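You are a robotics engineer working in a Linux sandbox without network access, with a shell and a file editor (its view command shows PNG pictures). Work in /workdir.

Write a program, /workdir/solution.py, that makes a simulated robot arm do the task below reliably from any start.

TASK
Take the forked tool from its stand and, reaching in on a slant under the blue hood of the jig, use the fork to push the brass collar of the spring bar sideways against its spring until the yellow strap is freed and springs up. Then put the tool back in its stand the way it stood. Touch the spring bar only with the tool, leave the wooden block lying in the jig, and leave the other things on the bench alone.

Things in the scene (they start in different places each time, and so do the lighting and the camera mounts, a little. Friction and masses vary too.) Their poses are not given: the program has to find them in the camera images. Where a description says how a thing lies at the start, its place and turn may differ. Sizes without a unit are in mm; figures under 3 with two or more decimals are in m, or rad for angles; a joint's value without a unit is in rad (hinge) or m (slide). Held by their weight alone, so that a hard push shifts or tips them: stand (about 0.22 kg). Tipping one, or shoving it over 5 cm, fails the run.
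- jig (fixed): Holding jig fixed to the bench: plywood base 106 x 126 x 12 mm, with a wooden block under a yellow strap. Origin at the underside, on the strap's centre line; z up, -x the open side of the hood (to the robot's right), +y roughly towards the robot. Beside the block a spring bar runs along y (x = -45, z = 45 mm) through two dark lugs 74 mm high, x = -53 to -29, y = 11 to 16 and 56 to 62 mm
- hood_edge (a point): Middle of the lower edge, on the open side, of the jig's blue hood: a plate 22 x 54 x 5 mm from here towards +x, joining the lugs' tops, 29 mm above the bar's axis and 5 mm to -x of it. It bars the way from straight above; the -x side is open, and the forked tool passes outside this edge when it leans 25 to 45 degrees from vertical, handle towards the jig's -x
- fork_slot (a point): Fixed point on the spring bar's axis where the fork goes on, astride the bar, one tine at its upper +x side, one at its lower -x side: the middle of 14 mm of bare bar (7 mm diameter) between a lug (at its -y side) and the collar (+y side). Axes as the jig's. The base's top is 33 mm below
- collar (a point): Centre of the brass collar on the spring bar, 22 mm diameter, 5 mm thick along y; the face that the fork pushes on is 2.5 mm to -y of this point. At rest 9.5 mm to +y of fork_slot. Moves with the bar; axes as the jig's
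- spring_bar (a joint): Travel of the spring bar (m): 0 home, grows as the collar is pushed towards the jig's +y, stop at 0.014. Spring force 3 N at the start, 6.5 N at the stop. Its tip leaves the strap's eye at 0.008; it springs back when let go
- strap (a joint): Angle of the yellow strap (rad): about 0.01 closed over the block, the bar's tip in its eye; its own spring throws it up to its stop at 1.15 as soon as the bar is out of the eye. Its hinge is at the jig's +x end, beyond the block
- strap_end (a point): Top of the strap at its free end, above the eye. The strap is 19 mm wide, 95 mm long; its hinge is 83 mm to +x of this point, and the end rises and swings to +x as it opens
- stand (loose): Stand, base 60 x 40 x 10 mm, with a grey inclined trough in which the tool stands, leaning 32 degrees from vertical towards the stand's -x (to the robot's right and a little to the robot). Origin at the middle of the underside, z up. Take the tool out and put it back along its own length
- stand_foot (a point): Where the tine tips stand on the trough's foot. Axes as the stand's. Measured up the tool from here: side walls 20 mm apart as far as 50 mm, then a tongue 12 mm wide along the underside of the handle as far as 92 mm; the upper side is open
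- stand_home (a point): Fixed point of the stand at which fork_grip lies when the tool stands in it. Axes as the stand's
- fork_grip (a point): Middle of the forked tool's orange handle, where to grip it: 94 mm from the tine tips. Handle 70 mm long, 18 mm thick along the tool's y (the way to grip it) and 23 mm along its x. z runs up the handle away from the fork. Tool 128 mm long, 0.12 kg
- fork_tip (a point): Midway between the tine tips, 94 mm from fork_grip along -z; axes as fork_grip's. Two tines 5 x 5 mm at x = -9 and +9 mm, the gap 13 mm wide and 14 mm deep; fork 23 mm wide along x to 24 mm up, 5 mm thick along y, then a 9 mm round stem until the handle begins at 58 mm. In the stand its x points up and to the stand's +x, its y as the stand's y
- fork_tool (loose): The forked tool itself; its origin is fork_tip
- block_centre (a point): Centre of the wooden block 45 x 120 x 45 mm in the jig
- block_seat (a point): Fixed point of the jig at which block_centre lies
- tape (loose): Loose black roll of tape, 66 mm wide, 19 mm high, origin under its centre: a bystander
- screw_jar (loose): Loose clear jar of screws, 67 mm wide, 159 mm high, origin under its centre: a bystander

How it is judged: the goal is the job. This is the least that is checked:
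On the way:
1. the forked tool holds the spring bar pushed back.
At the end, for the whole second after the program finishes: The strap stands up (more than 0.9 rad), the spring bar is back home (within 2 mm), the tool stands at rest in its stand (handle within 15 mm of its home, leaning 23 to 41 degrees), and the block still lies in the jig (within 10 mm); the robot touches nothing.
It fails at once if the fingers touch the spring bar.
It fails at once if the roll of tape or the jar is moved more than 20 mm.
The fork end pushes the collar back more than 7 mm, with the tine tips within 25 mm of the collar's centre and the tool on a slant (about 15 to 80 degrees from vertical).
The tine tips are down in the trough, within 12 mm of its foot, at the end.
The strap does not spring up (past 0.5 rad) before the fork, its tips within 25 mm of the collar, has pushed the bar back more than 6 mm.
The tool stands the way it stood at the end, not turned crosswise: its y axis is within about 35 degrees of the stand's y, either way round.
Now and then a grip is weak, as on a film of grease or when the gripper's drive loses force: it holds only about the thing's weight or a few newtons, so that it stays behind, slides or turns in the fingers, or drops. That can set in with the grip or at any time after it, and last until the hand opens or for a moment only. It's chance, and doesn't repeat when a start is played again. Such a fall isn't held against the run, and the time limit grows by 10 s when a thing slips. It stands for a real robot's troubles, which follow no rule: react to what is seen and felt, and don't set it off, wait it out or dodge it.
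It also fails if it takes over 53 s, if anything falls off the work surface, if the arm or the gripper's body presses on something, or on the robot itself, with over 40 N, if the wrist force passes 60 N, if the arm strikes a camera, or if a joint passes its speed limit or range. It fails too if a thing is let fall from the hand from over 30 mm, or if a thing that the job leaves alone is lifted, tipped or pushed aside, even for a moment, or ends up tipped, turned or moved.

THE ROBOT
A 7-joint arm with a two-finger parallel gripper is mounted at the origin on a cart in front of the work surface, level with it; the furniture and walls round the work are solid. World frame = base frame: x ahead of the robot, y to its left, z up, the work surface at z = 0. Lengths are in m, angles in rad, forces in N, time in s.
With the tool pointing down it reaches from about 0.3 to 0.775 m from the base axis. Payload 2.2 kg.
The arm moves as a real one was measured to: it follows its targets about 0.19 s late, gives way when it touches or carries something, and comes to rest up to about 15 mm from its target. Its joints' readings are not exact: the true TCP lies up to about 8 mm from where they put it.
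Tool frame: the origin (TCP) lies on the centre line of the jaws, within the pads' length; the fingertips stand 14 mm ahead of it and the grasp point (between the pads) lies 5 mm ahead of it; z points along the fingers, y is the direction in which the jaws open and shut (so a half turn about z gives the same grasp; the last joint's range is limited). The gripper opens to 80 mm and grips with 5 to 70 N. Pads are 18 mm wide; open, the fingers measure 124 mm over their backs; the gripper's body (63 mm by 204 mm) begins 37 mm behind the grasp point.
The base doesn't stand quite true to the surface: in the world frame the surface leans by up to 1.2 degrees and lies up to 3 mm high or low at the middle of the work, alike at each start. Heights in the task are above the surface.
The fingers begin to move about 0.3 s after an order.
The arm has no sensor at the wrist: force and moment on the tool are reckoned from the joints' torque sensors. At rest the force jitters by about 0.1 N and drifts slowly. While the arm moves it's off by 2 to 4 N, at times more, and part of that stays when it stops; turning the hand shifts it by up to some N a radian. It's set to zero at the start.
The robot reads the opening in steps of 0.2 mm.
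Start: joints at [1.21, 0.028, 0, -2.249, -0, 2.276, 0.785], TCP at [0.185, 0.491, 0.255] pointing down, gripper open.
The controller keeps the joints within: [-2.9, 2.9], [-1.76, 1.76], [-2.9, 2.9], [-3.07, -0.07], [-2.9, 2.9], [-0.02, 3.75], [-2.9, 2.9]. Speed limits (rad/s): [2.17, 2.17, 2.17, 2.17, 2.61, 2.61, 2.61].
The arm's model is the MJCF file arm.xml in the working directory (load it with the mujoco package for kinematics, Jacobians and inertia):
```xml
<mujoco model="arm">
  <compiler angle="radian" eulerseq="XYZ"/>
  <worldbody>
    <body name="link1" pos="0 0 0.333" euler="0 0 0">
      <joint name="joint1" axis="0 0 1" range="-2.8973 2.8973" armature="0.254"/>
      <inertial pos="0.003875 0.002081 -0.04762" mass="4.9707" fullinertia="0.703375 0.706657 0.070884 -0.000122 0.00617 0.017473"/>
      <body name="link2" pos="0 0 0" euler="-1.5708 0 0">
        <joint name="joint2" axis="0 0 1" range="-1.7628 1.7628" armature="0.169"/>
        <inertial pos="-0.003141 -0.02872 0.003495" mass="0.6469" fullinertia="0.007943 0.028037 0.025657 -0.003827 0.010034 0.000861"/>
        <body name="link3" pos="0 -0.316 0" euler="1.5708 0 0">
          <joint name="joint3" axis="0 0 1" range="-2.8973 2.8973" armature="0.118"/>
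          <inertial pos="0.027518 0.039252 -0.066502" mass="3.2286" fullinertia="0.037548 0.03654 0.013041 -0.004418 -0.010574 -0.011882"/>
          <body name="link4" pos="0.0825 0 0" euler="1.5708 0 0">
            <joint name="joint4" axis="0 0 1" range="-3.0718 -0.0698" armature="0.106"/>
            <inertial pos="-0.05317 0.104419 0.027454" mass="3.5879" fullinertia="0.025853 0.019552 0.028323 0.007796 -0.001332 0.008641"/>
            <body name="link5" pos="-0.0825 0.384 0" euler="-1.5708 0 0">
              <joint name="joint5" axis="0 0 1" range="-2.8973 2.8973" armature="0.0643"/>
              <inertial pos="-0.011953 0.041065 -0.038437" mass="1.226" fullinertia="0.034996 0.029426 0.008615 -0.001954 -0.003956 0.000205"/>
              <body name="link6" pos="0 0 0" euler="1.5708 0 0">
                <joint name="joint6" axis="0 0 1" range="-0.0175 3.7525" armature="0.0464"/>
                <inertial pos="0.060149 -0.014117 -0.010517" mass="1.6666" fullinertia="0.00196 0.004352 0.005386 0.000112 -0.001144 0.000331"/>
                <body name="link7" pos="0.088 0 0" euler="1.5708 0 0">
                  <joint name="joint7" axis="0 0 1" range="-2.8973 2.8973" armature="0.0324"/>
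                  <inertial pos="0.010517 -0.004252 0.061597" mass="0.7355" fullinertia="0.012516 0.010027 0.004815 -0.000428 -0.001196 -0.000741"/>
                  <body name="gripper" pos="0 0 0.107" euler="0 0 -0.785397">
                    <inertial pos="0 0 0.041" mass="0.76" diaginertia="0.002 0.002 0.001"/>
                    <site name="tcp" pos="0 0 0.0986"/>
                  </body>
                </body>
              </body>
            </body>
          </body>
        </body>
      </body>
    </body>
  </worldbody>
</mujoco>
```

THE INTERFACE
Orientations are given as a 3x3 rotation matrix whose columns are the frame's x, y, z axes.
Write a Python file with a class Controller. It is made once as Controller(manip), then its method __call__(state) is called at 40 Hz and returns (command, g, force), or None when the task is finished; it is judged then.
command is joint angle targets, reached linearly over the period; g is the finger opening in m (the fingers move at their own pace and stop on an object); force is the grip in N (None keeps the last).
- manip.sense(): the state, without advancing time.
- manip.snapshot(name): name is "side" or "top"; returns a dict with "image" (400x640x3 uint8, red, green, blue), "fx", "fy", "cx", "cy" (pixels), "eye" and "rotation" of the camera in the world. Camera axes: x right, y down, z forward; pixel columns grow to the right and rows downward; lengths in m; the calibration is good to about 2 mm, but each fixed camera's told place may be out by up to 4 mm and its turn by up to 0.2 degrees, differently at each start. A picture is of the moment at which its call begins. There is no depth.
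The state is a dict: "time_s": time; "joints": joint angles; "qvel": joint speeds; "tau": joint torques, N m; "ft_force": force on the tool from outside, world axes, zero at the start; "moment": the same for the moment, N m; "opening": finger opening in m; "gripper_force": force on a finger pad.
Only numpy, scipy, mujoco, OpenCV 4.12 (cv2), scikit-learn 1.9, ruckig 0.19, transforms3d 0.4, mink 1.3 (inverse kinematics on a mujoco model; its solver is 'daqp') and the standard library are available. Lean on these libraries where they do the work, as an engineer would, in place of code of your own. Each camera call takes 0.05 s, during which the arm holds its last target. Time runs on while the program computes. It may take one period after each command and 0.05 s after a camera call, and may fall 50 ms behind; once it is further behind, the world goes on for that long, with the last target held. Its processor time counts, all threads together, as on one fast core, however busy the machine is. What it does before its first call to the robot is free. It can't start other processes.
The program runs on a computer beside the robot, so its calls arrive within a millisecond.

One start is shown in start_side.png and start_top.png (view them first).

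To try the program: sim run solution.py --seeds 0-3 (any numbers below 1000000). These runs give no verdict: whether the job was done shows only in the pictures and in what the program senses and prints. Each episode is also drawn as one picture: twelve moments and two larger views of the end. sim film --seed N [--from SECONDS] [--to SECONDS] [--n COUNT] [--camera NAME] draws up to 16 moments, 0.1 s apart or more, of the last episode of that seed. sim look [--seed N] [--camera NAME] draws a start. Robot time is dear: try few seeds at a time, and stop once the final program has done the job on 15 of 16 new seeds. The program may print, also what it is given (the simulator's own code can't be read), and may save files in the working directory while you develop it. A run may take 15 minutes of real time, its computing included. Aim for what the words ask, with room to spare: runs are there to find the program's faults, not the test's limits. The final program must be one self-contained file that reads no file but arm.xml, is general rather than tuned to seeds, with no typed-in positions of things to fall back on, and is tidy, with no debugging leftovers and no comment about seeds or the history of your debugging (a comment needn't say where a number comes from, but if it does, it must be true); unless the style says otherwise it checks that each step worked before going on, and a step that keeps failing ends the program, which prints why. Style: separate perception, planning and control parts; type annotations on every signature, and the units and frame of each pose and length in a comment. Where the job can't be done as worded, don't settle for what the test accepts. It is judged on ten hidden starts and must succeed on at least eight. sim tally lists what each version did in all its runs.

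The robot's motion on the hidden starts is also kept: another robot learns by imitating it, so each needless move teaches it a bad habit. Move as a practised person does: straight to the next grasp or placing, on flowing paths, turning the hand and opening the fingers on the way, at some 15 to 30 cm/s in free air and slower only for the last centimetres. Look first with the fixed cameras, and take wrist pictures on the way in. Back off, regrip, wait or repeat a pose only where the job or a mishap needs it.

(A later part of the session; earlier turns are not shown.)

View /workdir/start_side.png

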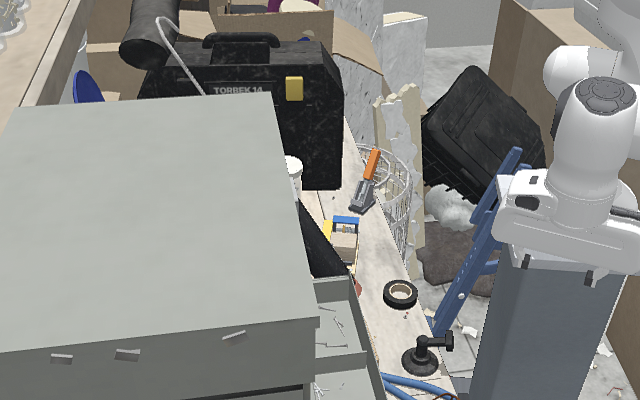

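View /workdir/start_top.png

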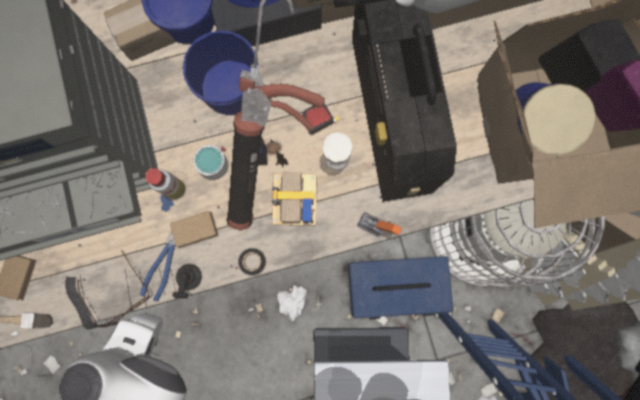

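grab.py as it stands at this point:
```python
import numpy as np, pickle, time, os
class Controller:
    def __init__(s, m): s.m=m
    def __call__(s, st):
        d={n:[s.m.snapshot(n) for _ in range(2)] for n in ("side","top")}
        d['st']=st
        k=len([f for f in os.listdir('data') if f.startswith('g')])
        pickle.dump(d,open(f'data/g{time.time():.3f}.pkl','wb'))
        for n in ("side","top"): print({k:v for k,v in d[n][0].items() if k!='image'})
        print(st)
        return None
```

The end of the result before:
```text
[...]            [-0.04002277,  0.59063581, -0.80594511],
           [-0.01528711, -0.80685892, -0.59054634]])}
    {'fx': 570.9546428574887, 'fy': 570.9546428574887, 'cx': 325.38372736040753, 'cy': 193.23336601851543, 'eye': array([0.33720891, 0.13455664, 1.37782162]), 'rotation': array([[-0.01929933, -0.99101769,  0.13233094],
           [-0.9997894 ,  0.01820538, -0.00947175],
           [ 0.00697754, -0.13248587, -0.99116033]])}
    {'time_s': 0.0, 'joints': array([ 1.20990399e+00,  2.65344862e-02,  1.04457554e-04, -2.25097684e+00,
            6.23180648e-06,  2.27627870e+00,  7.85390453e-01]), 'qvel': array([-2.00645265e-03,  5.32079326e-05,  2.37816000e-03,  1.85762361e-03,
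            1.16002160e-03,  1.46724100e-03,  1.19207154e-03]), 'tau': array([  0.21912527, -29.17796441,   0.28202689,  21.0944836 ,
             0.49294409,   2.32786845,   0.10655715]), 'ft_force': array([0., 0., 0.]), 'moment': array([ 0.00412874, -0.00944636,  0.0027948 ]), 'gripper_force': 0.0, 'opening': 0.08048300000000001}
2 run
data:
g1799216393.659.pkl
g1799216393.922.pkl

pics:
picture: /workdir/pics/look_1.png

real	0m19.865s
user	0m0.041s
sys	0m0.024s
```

```bash
cd /workdir; sed -i '/print/d' grab.py; time sim run grab.py --seeds 2-15 | grep -c ran; ls data pics
cat > crops.py <<'E'
import pickle,glob,cv2,numpy as np
fs=sorted(glob.glob('data/g*.pkl'))
def proj(c,p):
    q=c['rotation'].T@(np.array(p)-c['eye']); return np.array([c['fx']*q[0]/q[2]+c['cx'],c['fy']*q[1]/q[2]+c['cy']])
for n,P,w,h in (('top',(0.45,-0.03,0.03),110,70),('side',(0.42,0,0.05),70,80)):
    T=[]
    for f in fs:
        c=pickle.load(open(f,'rb'))[n][0]
        u,v=proj(c,P).astype(int)
        T.append(cv2.resize(c['image'][v-h:v+h,u-w:u+w,::-1],None,fx=2.2,fy=2.2,interpolation=cv2.INTER_CUBIC))
    cv2.imwrite(f'pics/all_{n}.png',np.vstack([np.hstack(T[i:i+4]) for i in range(0,16,4)]))
E
python crops.py
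```

View /workdir/pics/look_1.png

View /workdir/pics/all_top.png

View /workdir/pics/all_side.png

```text
14
data:
g1799216393.659.pkl
g1799216393.922.pkl
g1799216424.735.pkl
g1799216425.055.pkl
g1799216426.736.pkl
g1799216427.697.pkl
g1799216441.777.pkl
g1799216443.499.pkl
g1799216444.617.pkl
g1799216446.726.pkl
g1799216453.849.pkl
g1799216461.161.pkl
g1799216461.960.pkl
g1799216463.679.pkl
g1799216468.016.pkl
g1799216481.417.pkl

pics:
look_1.png

real	1m15.943s
user	0m0.048s
sys	0m0.013s
```

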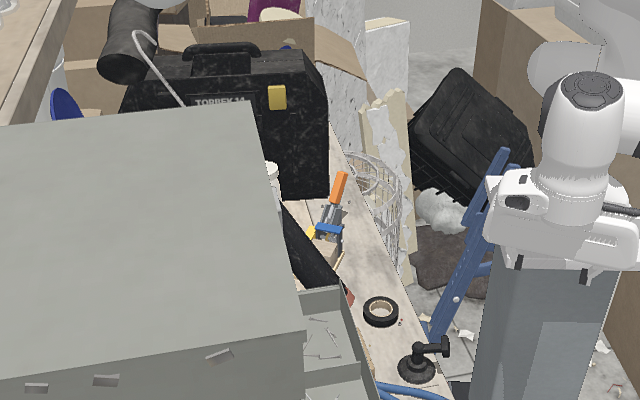

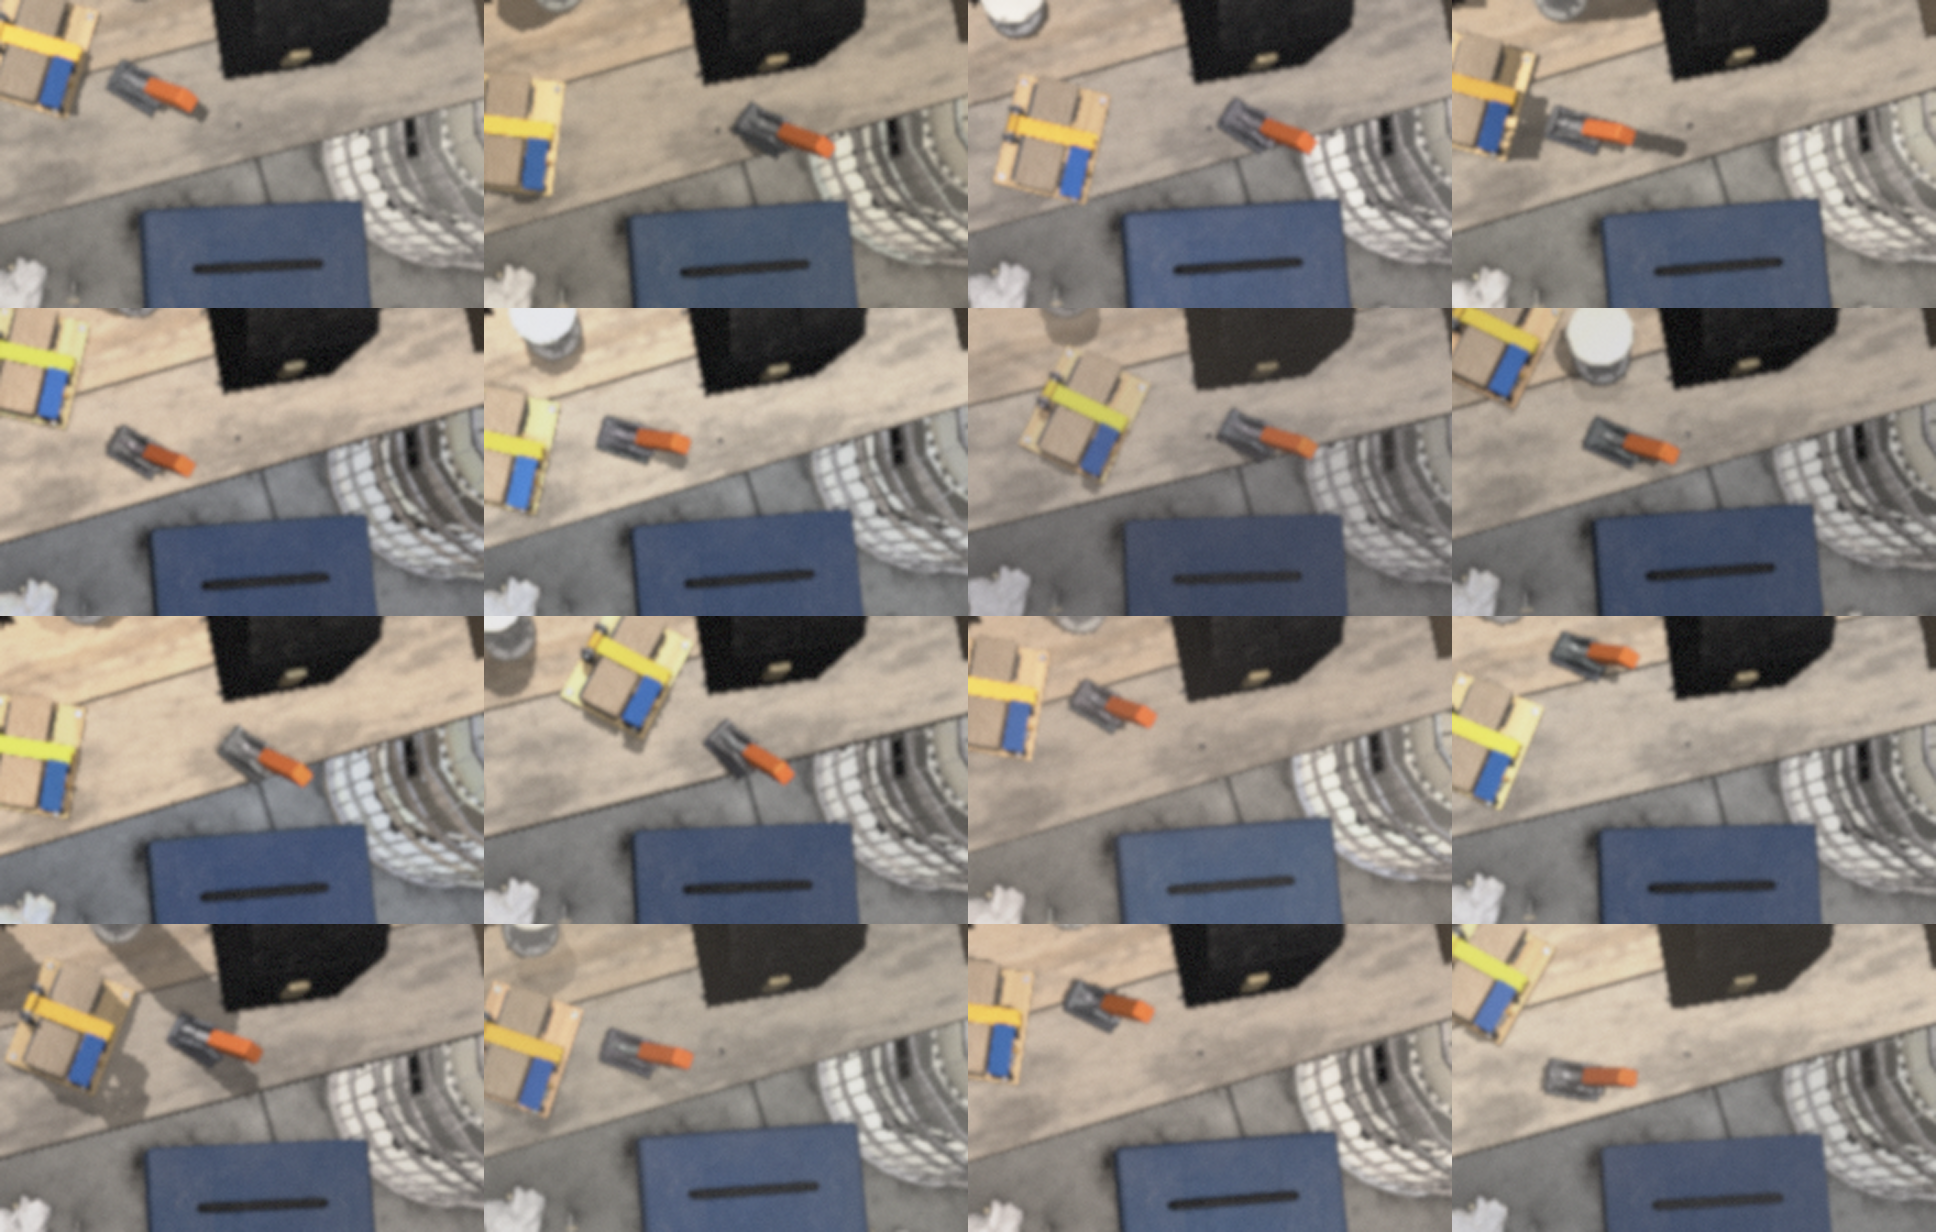

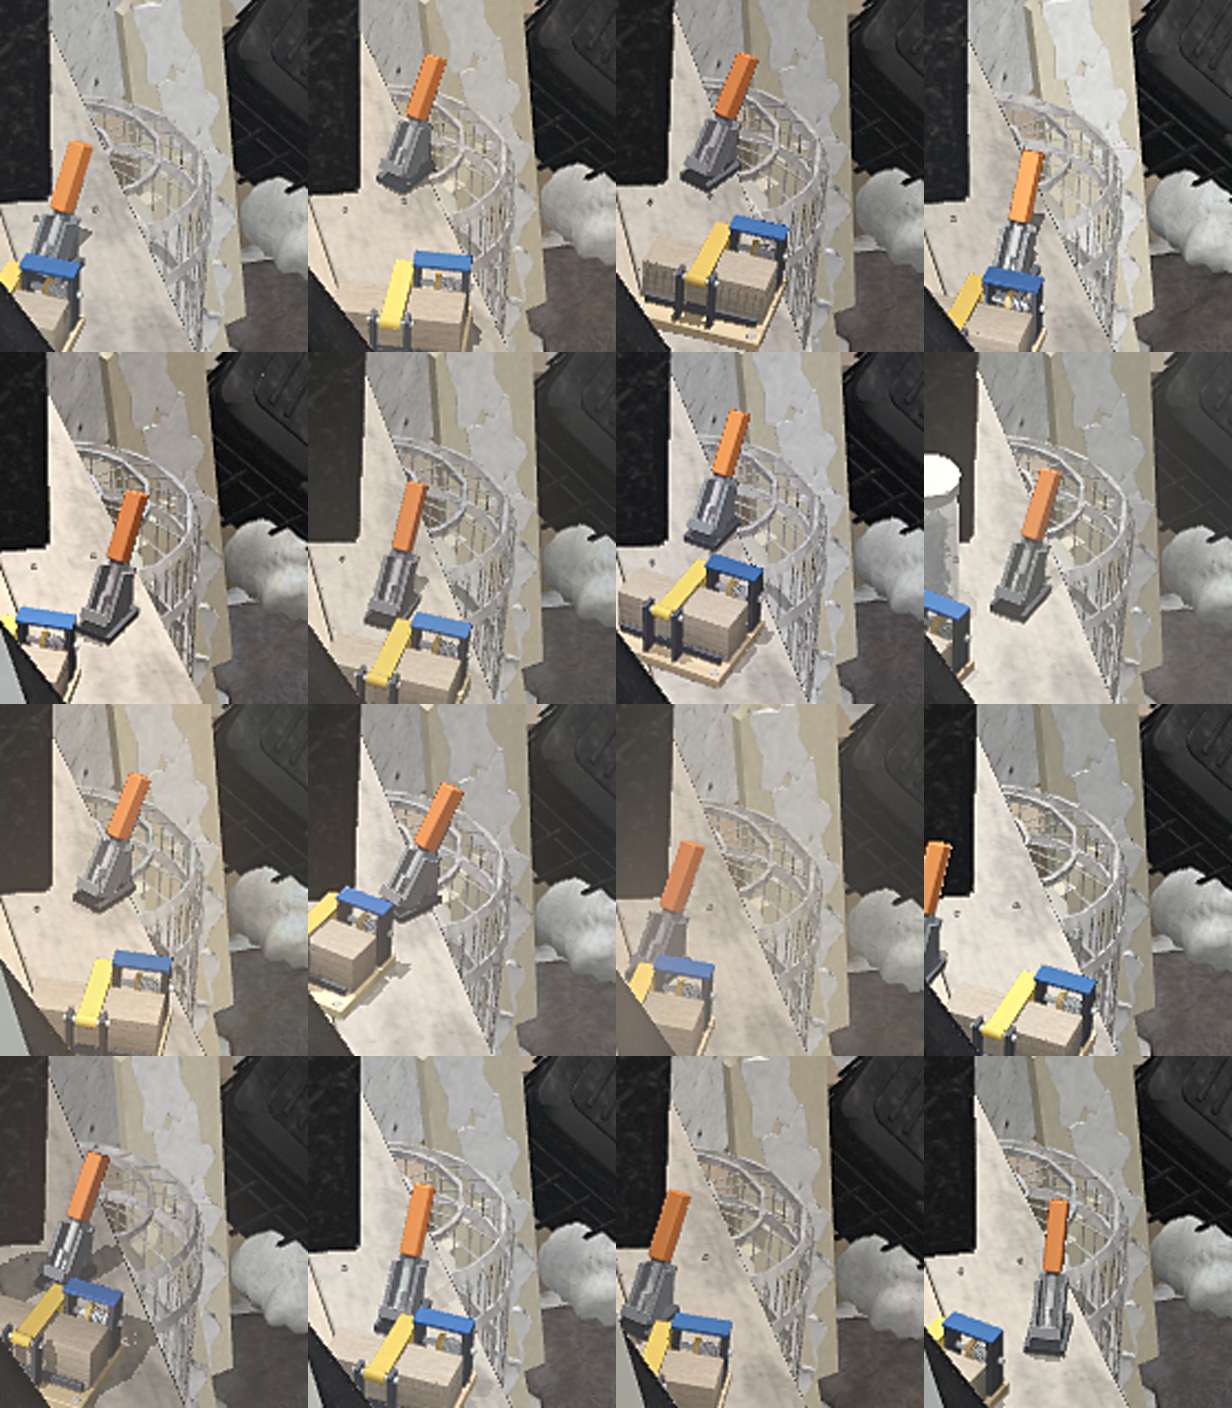

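```bash
cd /workdir; cat > zoom.py <<'E'
import pickle,glob,cv2,numpy as np
fs=sorted(glob.glob('data/g*.pkl'))
def proj(c,p):
    q=c['rotation'].T@(np.array(p)-c['eye']); return np.array([c['fx']*q[0]/q[2]+c['cx'],c['fy']*q[1]/q[2]+c['cy']])
T=[]
for i in (2,6):
    c=pickle.load(open(fs[i],'rb'))['side'][0]
    u,v=proj(c,(0.42,0,0.05)).astype(int)
    T.append(cv2.resize(c['image'][v-65:v+85,u-75:u+25,::-1],None,fx=8,fy=8,interpolation=cv2.INTER_CUBIC))
cv2.imwrite('pics/z.png',np.hstack(T))
T=[]
for i in (2,6):
    c=pickle.load(open(fs[i],'rb'))['top'][0]
    u,v=proj(c,(0.45,-0.03,0.03)).astype(int)
    T.append(cv2.resize(c['image'][v-55:v+25,u-110:u+60,::-1],None,fx=8,fy=8,interpolation=cv2.INTER_CUBIC))
cv2.imwrite('pics/z2.png',np.vstack(T))
d=pickle.load(open(fs[2],'rb'))
for n in('side','top'): print((d[n][0]['image'].astype(float)-d[n][1]['image']).std())
E
python zoom.py
```

View /workdir/pics/z.png

View /workdir/pics/z2.png

```text
1.3288955966491693
2.1581961177865128
```

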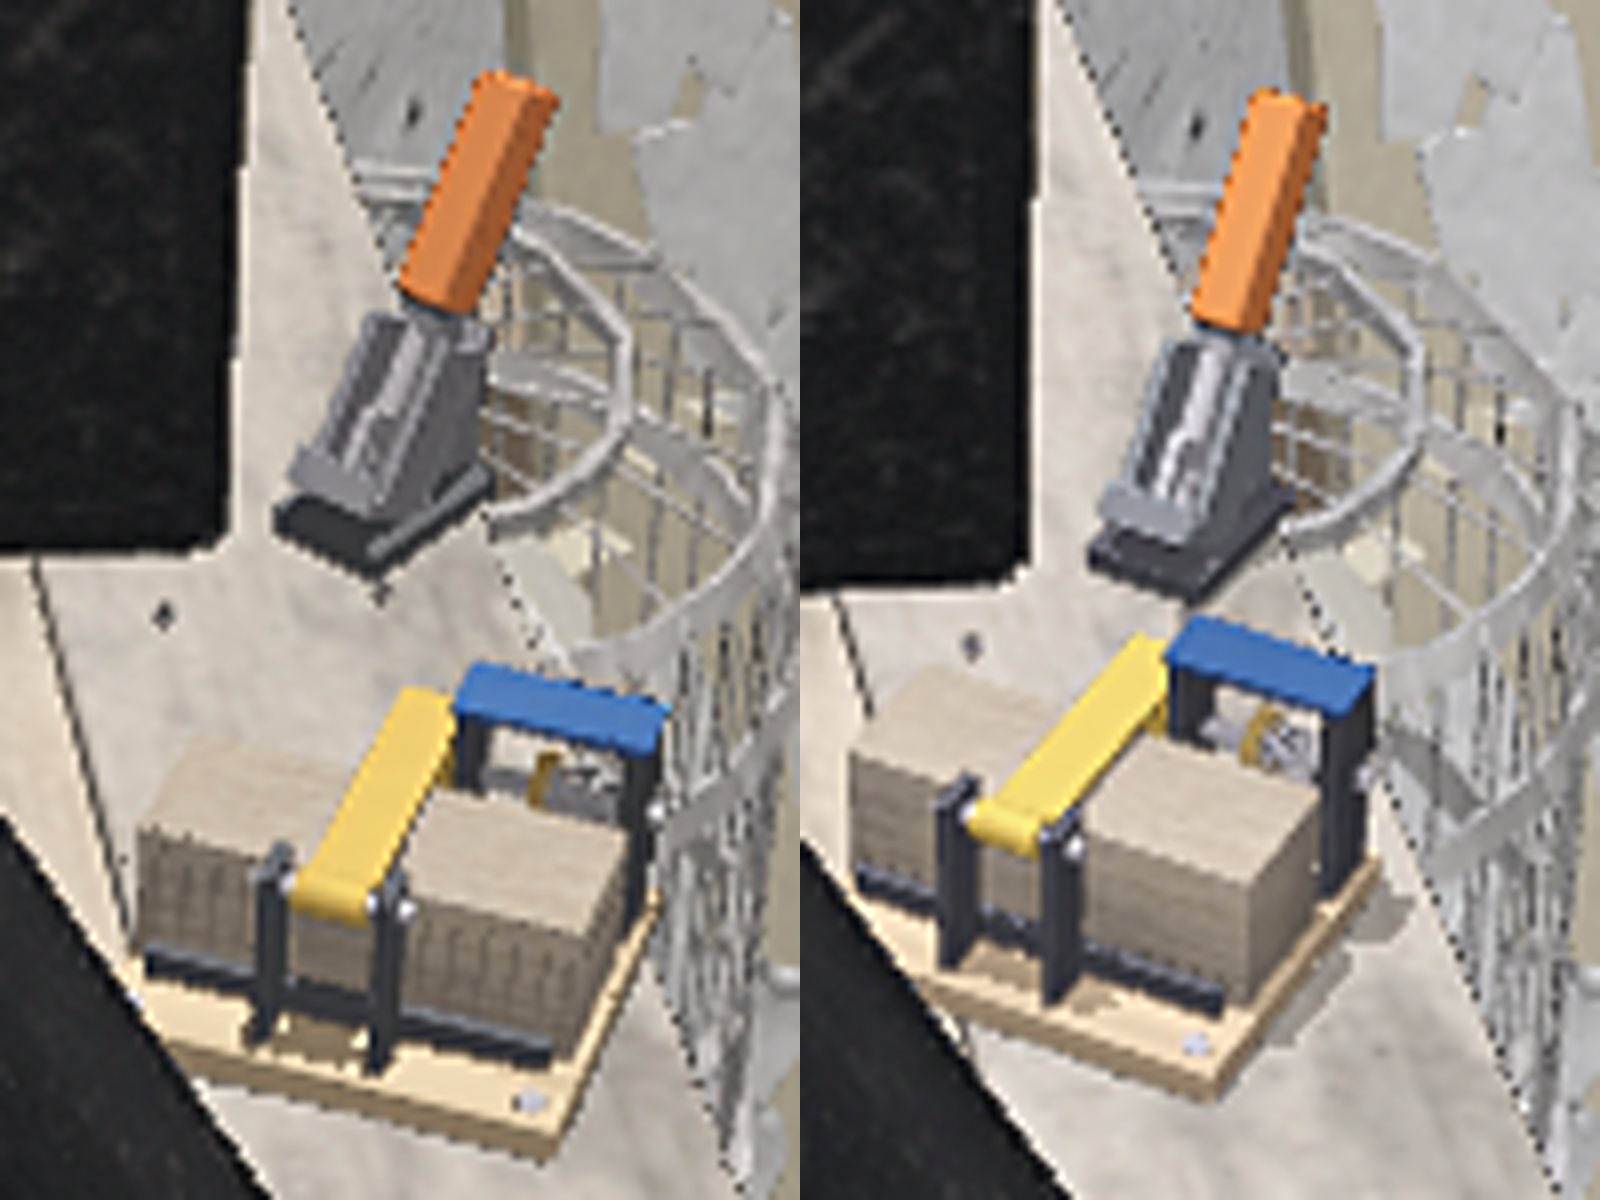

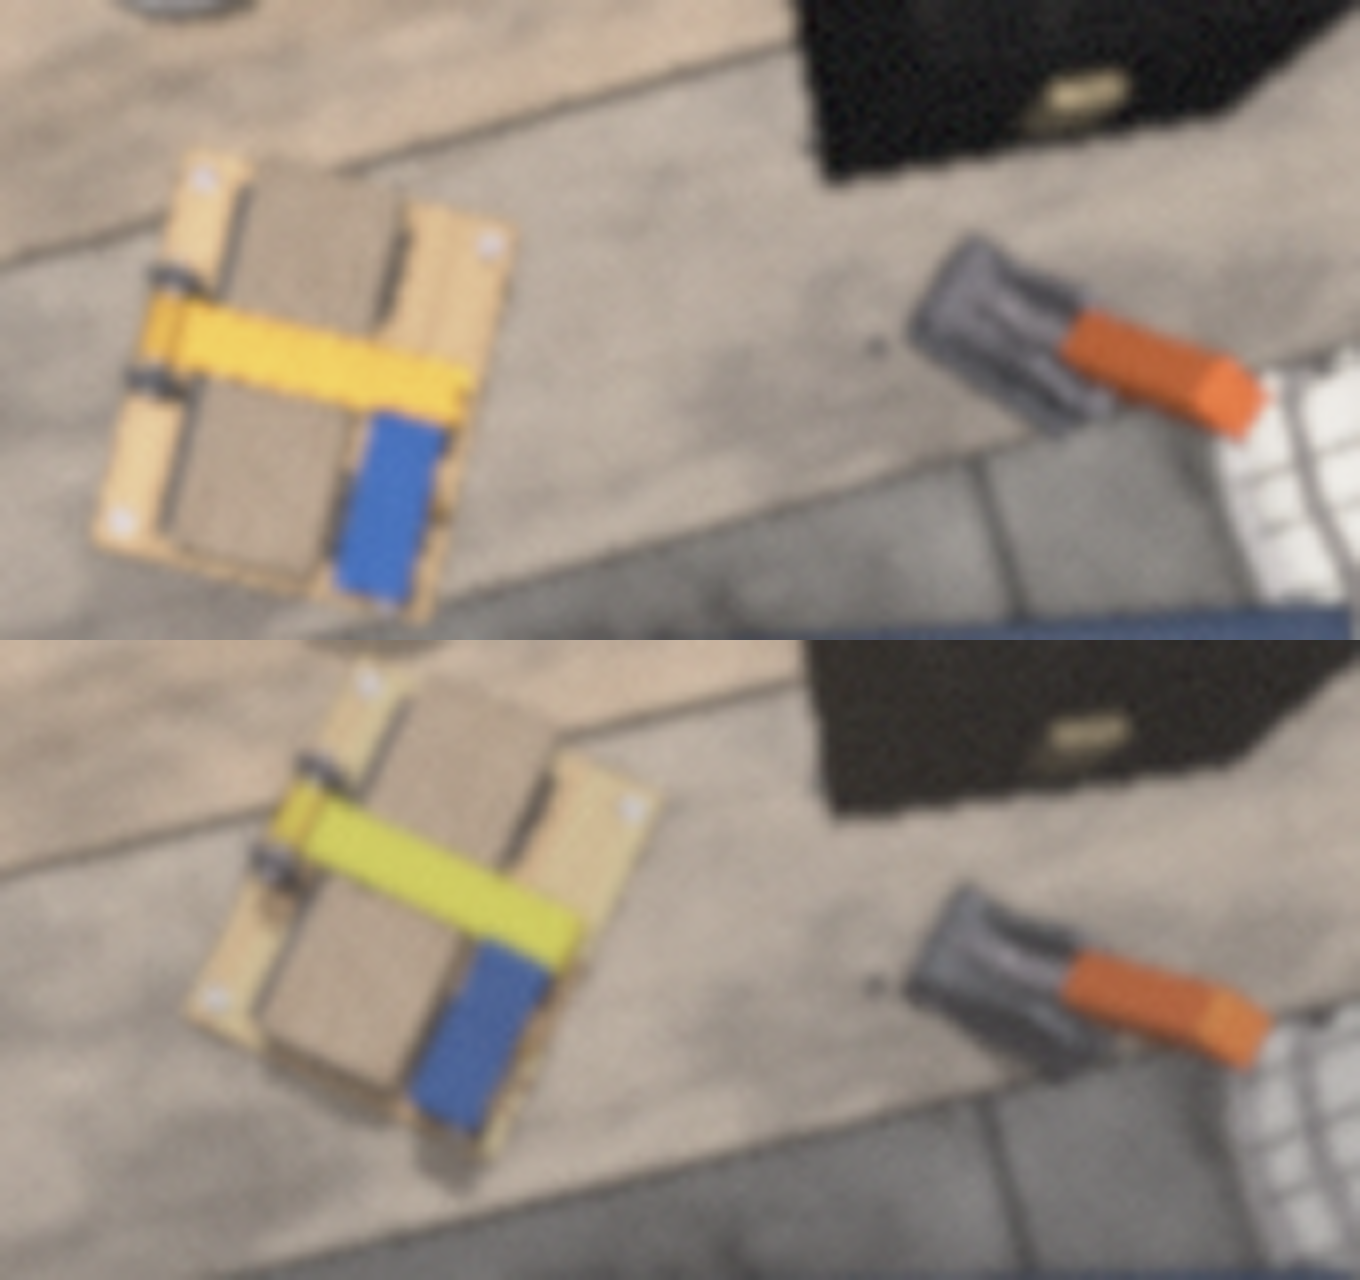

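```bash
cd /workdir; cat > hsv.py <<'E'
import pickle,glob,cv2,numpy as np
fs=sorted(glob.glob('data/g*.pkl'))
T=[]
for i in (0,3,7,10,12,11):
    d=pickle.load(open(fs[i],'rb'))
    row=[]
    for n in ('side','top'):
        im=d[n][0]['image']; h=cv2.cvtColor(im,cv2.COLOR_RGB2HSV)
        o=(im[...,::-1]*0.5).astype(np.uint8)
        o[cv2.inRange(h,(4,110,90),(17,255,255))>0]=(0,0,255)
        o[cv2.inRange(h,(100,90,70),(120,255,255))>0]=(255,128,0)
        o[cv2.inRange(h,(19,110,120),(40,255,255))>0]=(0,255,255)
        row.append(o)
    T.append(np.hstack(row))
cv2.imwrite('pics/z.png',np.vstack(T[:4]))
E
python hsv.py
```

View /workdir/pics/z.png

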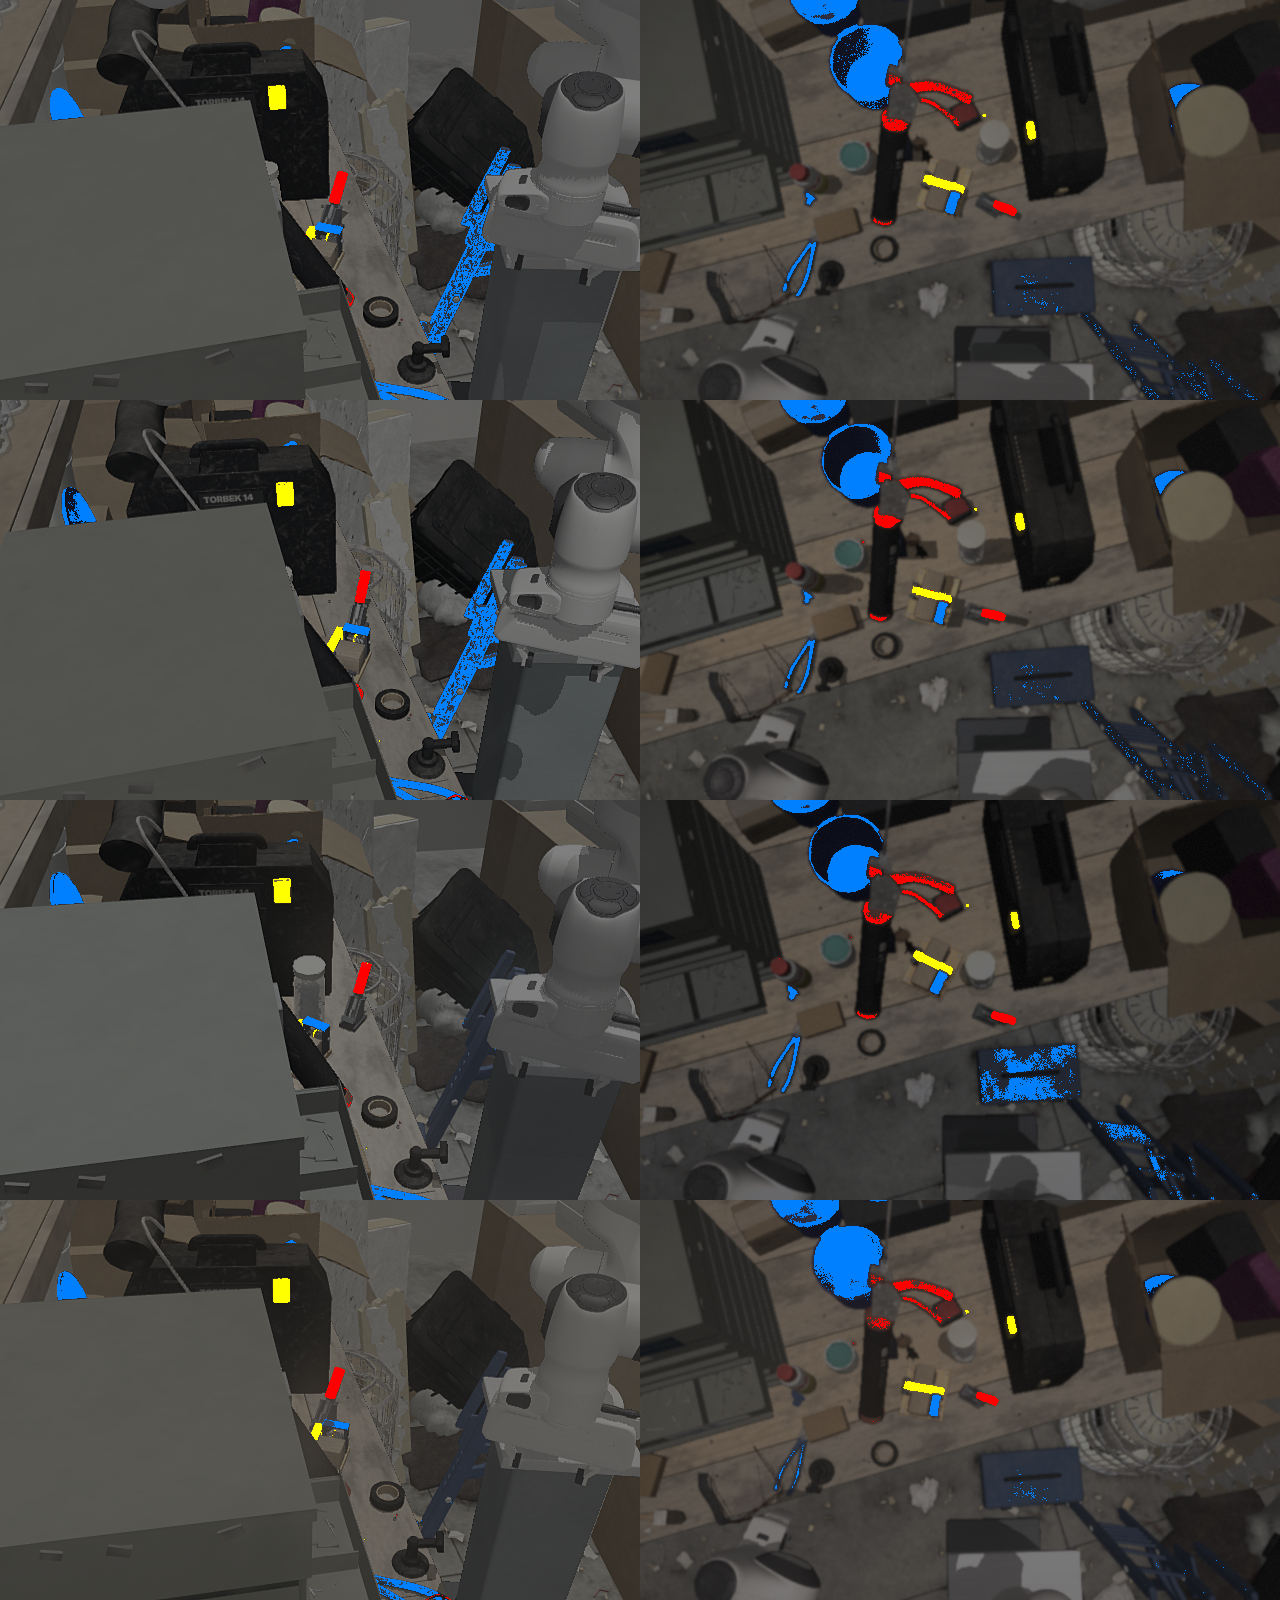

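```bash
cd /workdir; cat > per.py <<'E'
from __future__ import annotations
from dataclasses import dataclass
import itertools
from typing import Callable, Iterator
import cv2, numpy as np
from scipy.optimize import least_squares
from scipy.spatial.transform import Rotation
Array=np.ndarray
cv2.setNumThreads(1)
def pose(p=(0,0,0), r=(0,0,0)):
    T=np.eye(4); T[:3,:3]=cv2.Rodrigues(np.array(r,float))[0]; T[:3,3]=p; return T
def apply(T,p): return np.asarray(p)@T[:3,:3].T+T[:3,3]
HSV={'orange':((4,100,80),(17,255,255)),'blue':((100,80,60),(120,255,255)),'yellow':((19,110,110),(42,255,255))}
class View:
    def __init__(s,shot,shift=(0,0)):
        s.rgb=shot['image']; s.eye=np.array(shot['eye']); s.R=np.array(shot['rotation'])
        s.f=np.array([shot['fx'],shot['fy']]); s.c=np.array([shot['cx'],shot['cy']])+shift
        s.hsv=cv2.cvtColor(s.rgb,cv2.COLOR_RGB2HSV)
    def project(s,p):
        q=(np.asarray(p)-s.eye)@s.R; return q[...,:2]/q[...,2:]*s.f+s.c
    def lift(s,uv,z):
        uv=np.asarray(uv,float); d=np.concatenate([(uv-s.c)/s.f,np.ones(uv.shape[:-1]+(1,))],-1)@s.R.T
        return s.eye+d*(z-s.eye[2])/d[...,2:]
    def mask(s,c): return cv2.inRange(s.hsv,*HSV[c])
    def blobs(s,c,lo,hi):
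        n,lab,st,ce=cv2.connectedComponentsWithStats(s.mask(c))
        out=[]
        for i in range(1,n):
            if lo<=st[i,4]<=hi:
                x,y,w,h=st[i,:4]; out.append(np.argwhere(lab[y:y+h,x:x+w]==i)[:,::-1]+[x,y])
        return out
    def sample(s,uv):
        uv=uv.astype(np.float32); return cv2.remap(s.rgb,uv[...,0],uv[...,1],cv2.INTER_LINEAR).astype(float)
@dataclass
class Box:
    lo:tuple; hi:tuple; colour:str
    @property
    def corners(s): return np.array(list(itertools.product(*zip(s.lo,s.hi))))
HANDLE=Box((-.0115,-.009,.058),(.0115,.009,.128),'orange')
HOOD=Box((-.050,.0095,.074),(-.028,.0635,.079),'blue')
STRAP=Box((-.050,-.0095,.058),(.043,.0095,.062),'yellow')
def outline(v,T,box):
    C=box.corners; uv=v.project(apply(T,C)); h=cv2.convexHull(uv.astype(np.float32),returnPoints=False).ravel()
    P=[];N=[]
    for a,b in zip(h,np.roll(h,-1)):
        d=uv[b]-uv[a]; L=np.linalg.norm(d)
        if L<3.5: continue
        t=np.linspace(1.5/L,1-1.5/L,int(L-2))[:,None]
        n=np.array([d[1],-d[0]])/L; n*=np.sign(n@(uv[a]-uv.mean(0)))
        P.append(C[a]+t*(C[b]-C[a])); N.append(np.tile(n,(len(t),1)))
    return np.vstack(P),np.vstack(N)
CH=np.array([[1,-1,0],[1,1,-2]]).T/np.array([2**.5,6**.5])
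def edges(v,T,box,reach):
    P,N=outline(v,T,box); uv=v.project(apply(T,P))
    s=np.arange(-reach,reach+.01,.5)
    rgb=v.sample(uv[:,None]+s[:,None]*N[:,None]); ch=rgb@CH
    m=cv2.inRange(cv2.cvtColor(rgb.astype(np.uint8),cv2.COLOR_RGB2HSV),*HSV[box.colour])>0
    i=ch[:,:2].mean(1); o=ch[:,-2:].mean(1); d=i-o; dd=(d*d).sum(1)
    a=((ch-o[:,None])*d[:,None]).sum(2)/(dd[:,None]+1e-6)
    off=np.trapezoid(np.clip(a,-.2,1.2),s,axis=1)-reach
    ok=m[:,1]&~m[:,-1]&(dd>20**2)
    return P[ok],N[ok],(uv+off[:,None]*N)[ok],len(P)
def axis_of(P):
    c=P.mean(0); w,V=np.linalg.eigh(np.cov((P-c)[:,:2].T)); return c,V[:,1],np.sqrt(12*np.maximum(w[::-1],0))
def rough_jig(top):
    best=None
    for b in top.blobs('blue',100,450):
        c,ax,sz=axis_of(top.lift(b,.078))
        for y in top.blobs('yellow',150,900):
            c2,a2,s2=axis_of(top.lift(y,.06))
            a2=a2*np.sign(a2@(c2-c)[:2]); yaw=np.arctan2(a2[1],a2[0])
            T=pose(r=(0,0,yaw)); T[:2,3]=(c-apply(T,HOOD.corners.mean(0)))[:2]
            e=np.linalg.norm((apply(T,STRAP.corners.mean(0))-c2)[:2])+np.abs(sz-[.054,.022]).sum()+abs(s2[0]-.093)
            if best is None or e<best[0]: best=(e,T[0,3],T[1,3],yaw)
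    return best
LEAN=np.radians(32); FOOT=.018
def standing(x,y,z,yaw,lean=LEAN): return pose((x,y,z),(0,0,yaw))@pose(r=(0,-lean,0))
def rough_tool(top,side):
    best=None
    sb=[b.mean(0) for b in side.blobs('orange',120,700)]
    for b in top.blobs('orange',110,450):
        c,ax,sz=axis_of(top.lift(b,.1))
        e=min(np.linalg.norm(side.project(c)-s) for s in sb)*.002+np.abs(sz-[.06,.02]).sum()
        if best is None or e<best[0]:
            ax=ax*np.sign(ax[1])
            best=(e,c,np.arctan2(ax[1],ax[0]))
    return best
def fit(model,x0,sig,views,reaches=(3.5,3.5,2.5,2.5)):
    x0=np.array(x0,float); x=x0.copy()
    for reach in reaches:
        items,sh=model(x)
        obs=[(k,j,edges(v,T,b,reach)) for k,v in enumerate(views) for j,(T,b) in enumerate(items)]
        def res(x):
            items,sh=model(x)
            return np.concatenate([((views[k].project(apply(items[j][0],P))-uv)*N).sum(1) for k,j,(P,N,uv,n) in obs])/.5
        for it in range(2):
            r=res(x); J=np.array([(res(x+1e-3*sig*e)-r)/1e-3 for e in np.eye(len(x))]).T
            w=1/(1+r**2/(4 if reach>3 else 1))
            H=J.T@(w[:,None]*J)+np.eye(len(x))
            x=x-sig*np.linalg.solve(H,J.T@(w*r)+(x-x0)/sig)
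    return x,obs,res(x)*.5,np.sqrt(np.diag(np.linalg.inv(H)))*sig
def draw(v,items,c,w=40,k=8):
    u0,v0=(v.project(c)-w).astype(int)
    im=cv2.resize(v.rgb[v0:v0+2*w,u0:u0+2*w,::-1],None,fx=k,fy=k,interpolation=cv2.INTER_CUBIC)
    for T,b in items:
        uv=(v.project(apply(T,b.corners))-[u0,v0]+.5)*k-.5
        cv2.polylines(im,[cv2.convexHull(uv.astype(np.int32))],True,(0,255,0),1)
    return im
E
cat > t1.py <<'E'
from per import *
import pickle,glob,time
np.set_printoptions(precision=1,suppress=True,linewidth=200)
fs=sorted(glob.glob('data/g*.pkl')); I=[]
for f in fs:
    d=pickle.load(open(f,'rb')); side,top=View(d['side'][0]),View(d['top'][0])
    t=time.time(); j=rough_jig(top); e,c,yaw=rough_tool(top,side)
    o=[]
    for v in (top,side):
        J=lambda x:([(pose((x[0],x[1],0),(0,0,x[2])),b) for b in ((HOOD,STRAP) if v is top else (HOOD,))],0)
        xj,obs,r,s=fit(J,j[1:],np.array([.02,.02,.2]),[v],(4.5,3.5,3.5,2.5,2.5))
        M=lambda x:([(standing(x[0],x[1],.1,x[2])@pose((0,0,-.093)),HANDLE)],0)
        xt,obs2,r2,s2=fit(M,(c[0],c[1],yaw),np.array([.02,.02,.2]),[v],(4.5,3.5,3.5,2.5,2.5))
        o.append((xj*[1e3,1e3,57.3],xt*[1e3,1e3,57.3],r.mean(),r.std(),r2.mean(),r2.std()))
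        if f in fs[:3]: I.append(np.hstack([draw(v,J(xj)[0],[*xj[:2],.06],30),draw(v,M(xt)[0],[*xt[:2],.08],30)]))
    print('%.3f %.3f'%(j[0],e),o[0][0],o[0][1],o[1][0]-o[0][0],o[1][1]-o[0][1],np.array(o[0][2:]+o[1][2:])*10,round(time.time()-t,2))
cv2.imwrite('pics/z.png',np.vstack([np.hstack(I[i:i+2]) for i in (0,2,4)]))
E
python t1.py
```

View /workdir/pics/z.png

```text
0.011 0.019 [568.8 199.1  73.4] [506.4  54.7  58.6] [-6.  13.1  0.9] [-4.2 17.4  4.8] [-1.2  3.3  5.2  1.7  5.1  1.6  5.5  4.8] 0.14
0.011 0.005 [483.2 211.   82. ] [459.  -99.9  60.6] [ 1.6 -2.4  0.9] [ 0.6  0.3 -0.6] [-0.5  2.7  6.3  2.9  6.2  2.   4.3  4.2] 0.11
0.010 0.008 [476.3 149.3  75.9] [ 464.4 -101.3   59.4] [-2.   3.5  2.3] [-1.   4.   0.5] [-0.1  2.9  6.   2.9  6.2  3.4  4.2  4.4] 0.12
0.011 0.018 [530.  216.   73.4] [471.1  68.   70.3] [ 1.2 13.8  0.1] [ -0.3 -24.5   4.9] [-0.1  2.3  5.2  2.   5.2  2.3  2.8  4.3] 0.11
0.007 0.013 [569.8 206.8  75.7] [447.2  57.9  61.7] [0.4 2.8 2. ] [3.3 6.4 4.1] [-0.5  2.4  7.3  4.7  7.3  3.7  5.1  5.4] 0.09
0.010 0.016 [478.8 219.   76. ] [469.   46.1  73.5] [4.1 6.2 1.9] [8.4 8.9 5.3] [-0.2  2.9  6.2  3.6  7.7  3.8  5.5  5.9] 0.09
0.011 0.011 [508.6 115.3  65.4] [ 468.1 -100.7   66. ] [-2.  10.7  3. ] [-1.2 12.1  1.8] [0.4 2.5 5.6 2.4 6.2 3.3 4.4 4.7] 0.09
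0.010 0.010 [598.2 186.4  63. ] [460.4  25.   68.2] [-0.8  2.1 -0.3] [0.8 6.4 4.4] [-0.   3.1  6.   3.2  6.8  2.1  3.8  5.4] 0.09
0.011 0.005 [480.8 208.5  79.4] [447.9 -63.1  51.5] [-0.5 -5.6 -0.1] [ 0.2 -3.9  3.7] [-0.6  2.7  5.9  2.7  7.1  2.3  5.1  5.1] 0.09
0.007 0.016 [570.   83.2  61.6] [451.1 -63.   46.6] [-1.  13.2 -0.5] [-0.9 20.3  4.6] [-0.5  2.4  6.5  2.2  7.6  3.3  6.1  5. ] 0.09
0.012 0.017 [545.9 212.1  78.3] [510.7  60.5  57.4] [-1.8 10.8  3.2] [ 0.3 13.8  5. ] [-0.6  2.7  5.9  1.8  5.6  3.3  4.7  4.4] 0.1
0.008 0.013 [484.1 213.7  68.7] [564.8  66.6  65.4] [-0.5  2.6  1.9] [1.6 4.8 5.7] [-0.4  2.7  6.4  2.6  7.6  3.3  3.4  3.8] 0.09
0.013 0.020 [514.5 161.8  69.2] [479.3 -11.9  62.2] [-0.1  8.2  0.5] [13.3  5.8  5.2] [-0.8  3.2  6.2  2.6  4.8  2.9  3.9  4.9] 0.1
0.013 0.013 [495.4 199.5  70.3] [471.9  42.6  71.4] [-5.6  2.2  1.4] [-3.5  5.4  3. ] [-0.1  2.9  5.4  2.2  6.6  2.9  3.8  4.3] 0.11
0.010 0.014 [524.3 225.5  80.5] [517.9  62.9  64.8] [4.6 0.  0.8] [6.1 4.  1.3] [-0.5  3.1  6.7  3.   6.5  3.   4.7  4. ] 0.11
0.011 0.015 [576.8 197.9  59.8] [446.9  66.1  83.9] [-3.5  7.   3. ] [-0.7  8.3 -0. ] [-0.1  2.6  6.4  3.5  7.4  3.1  4.5  4.9] 0.1
```

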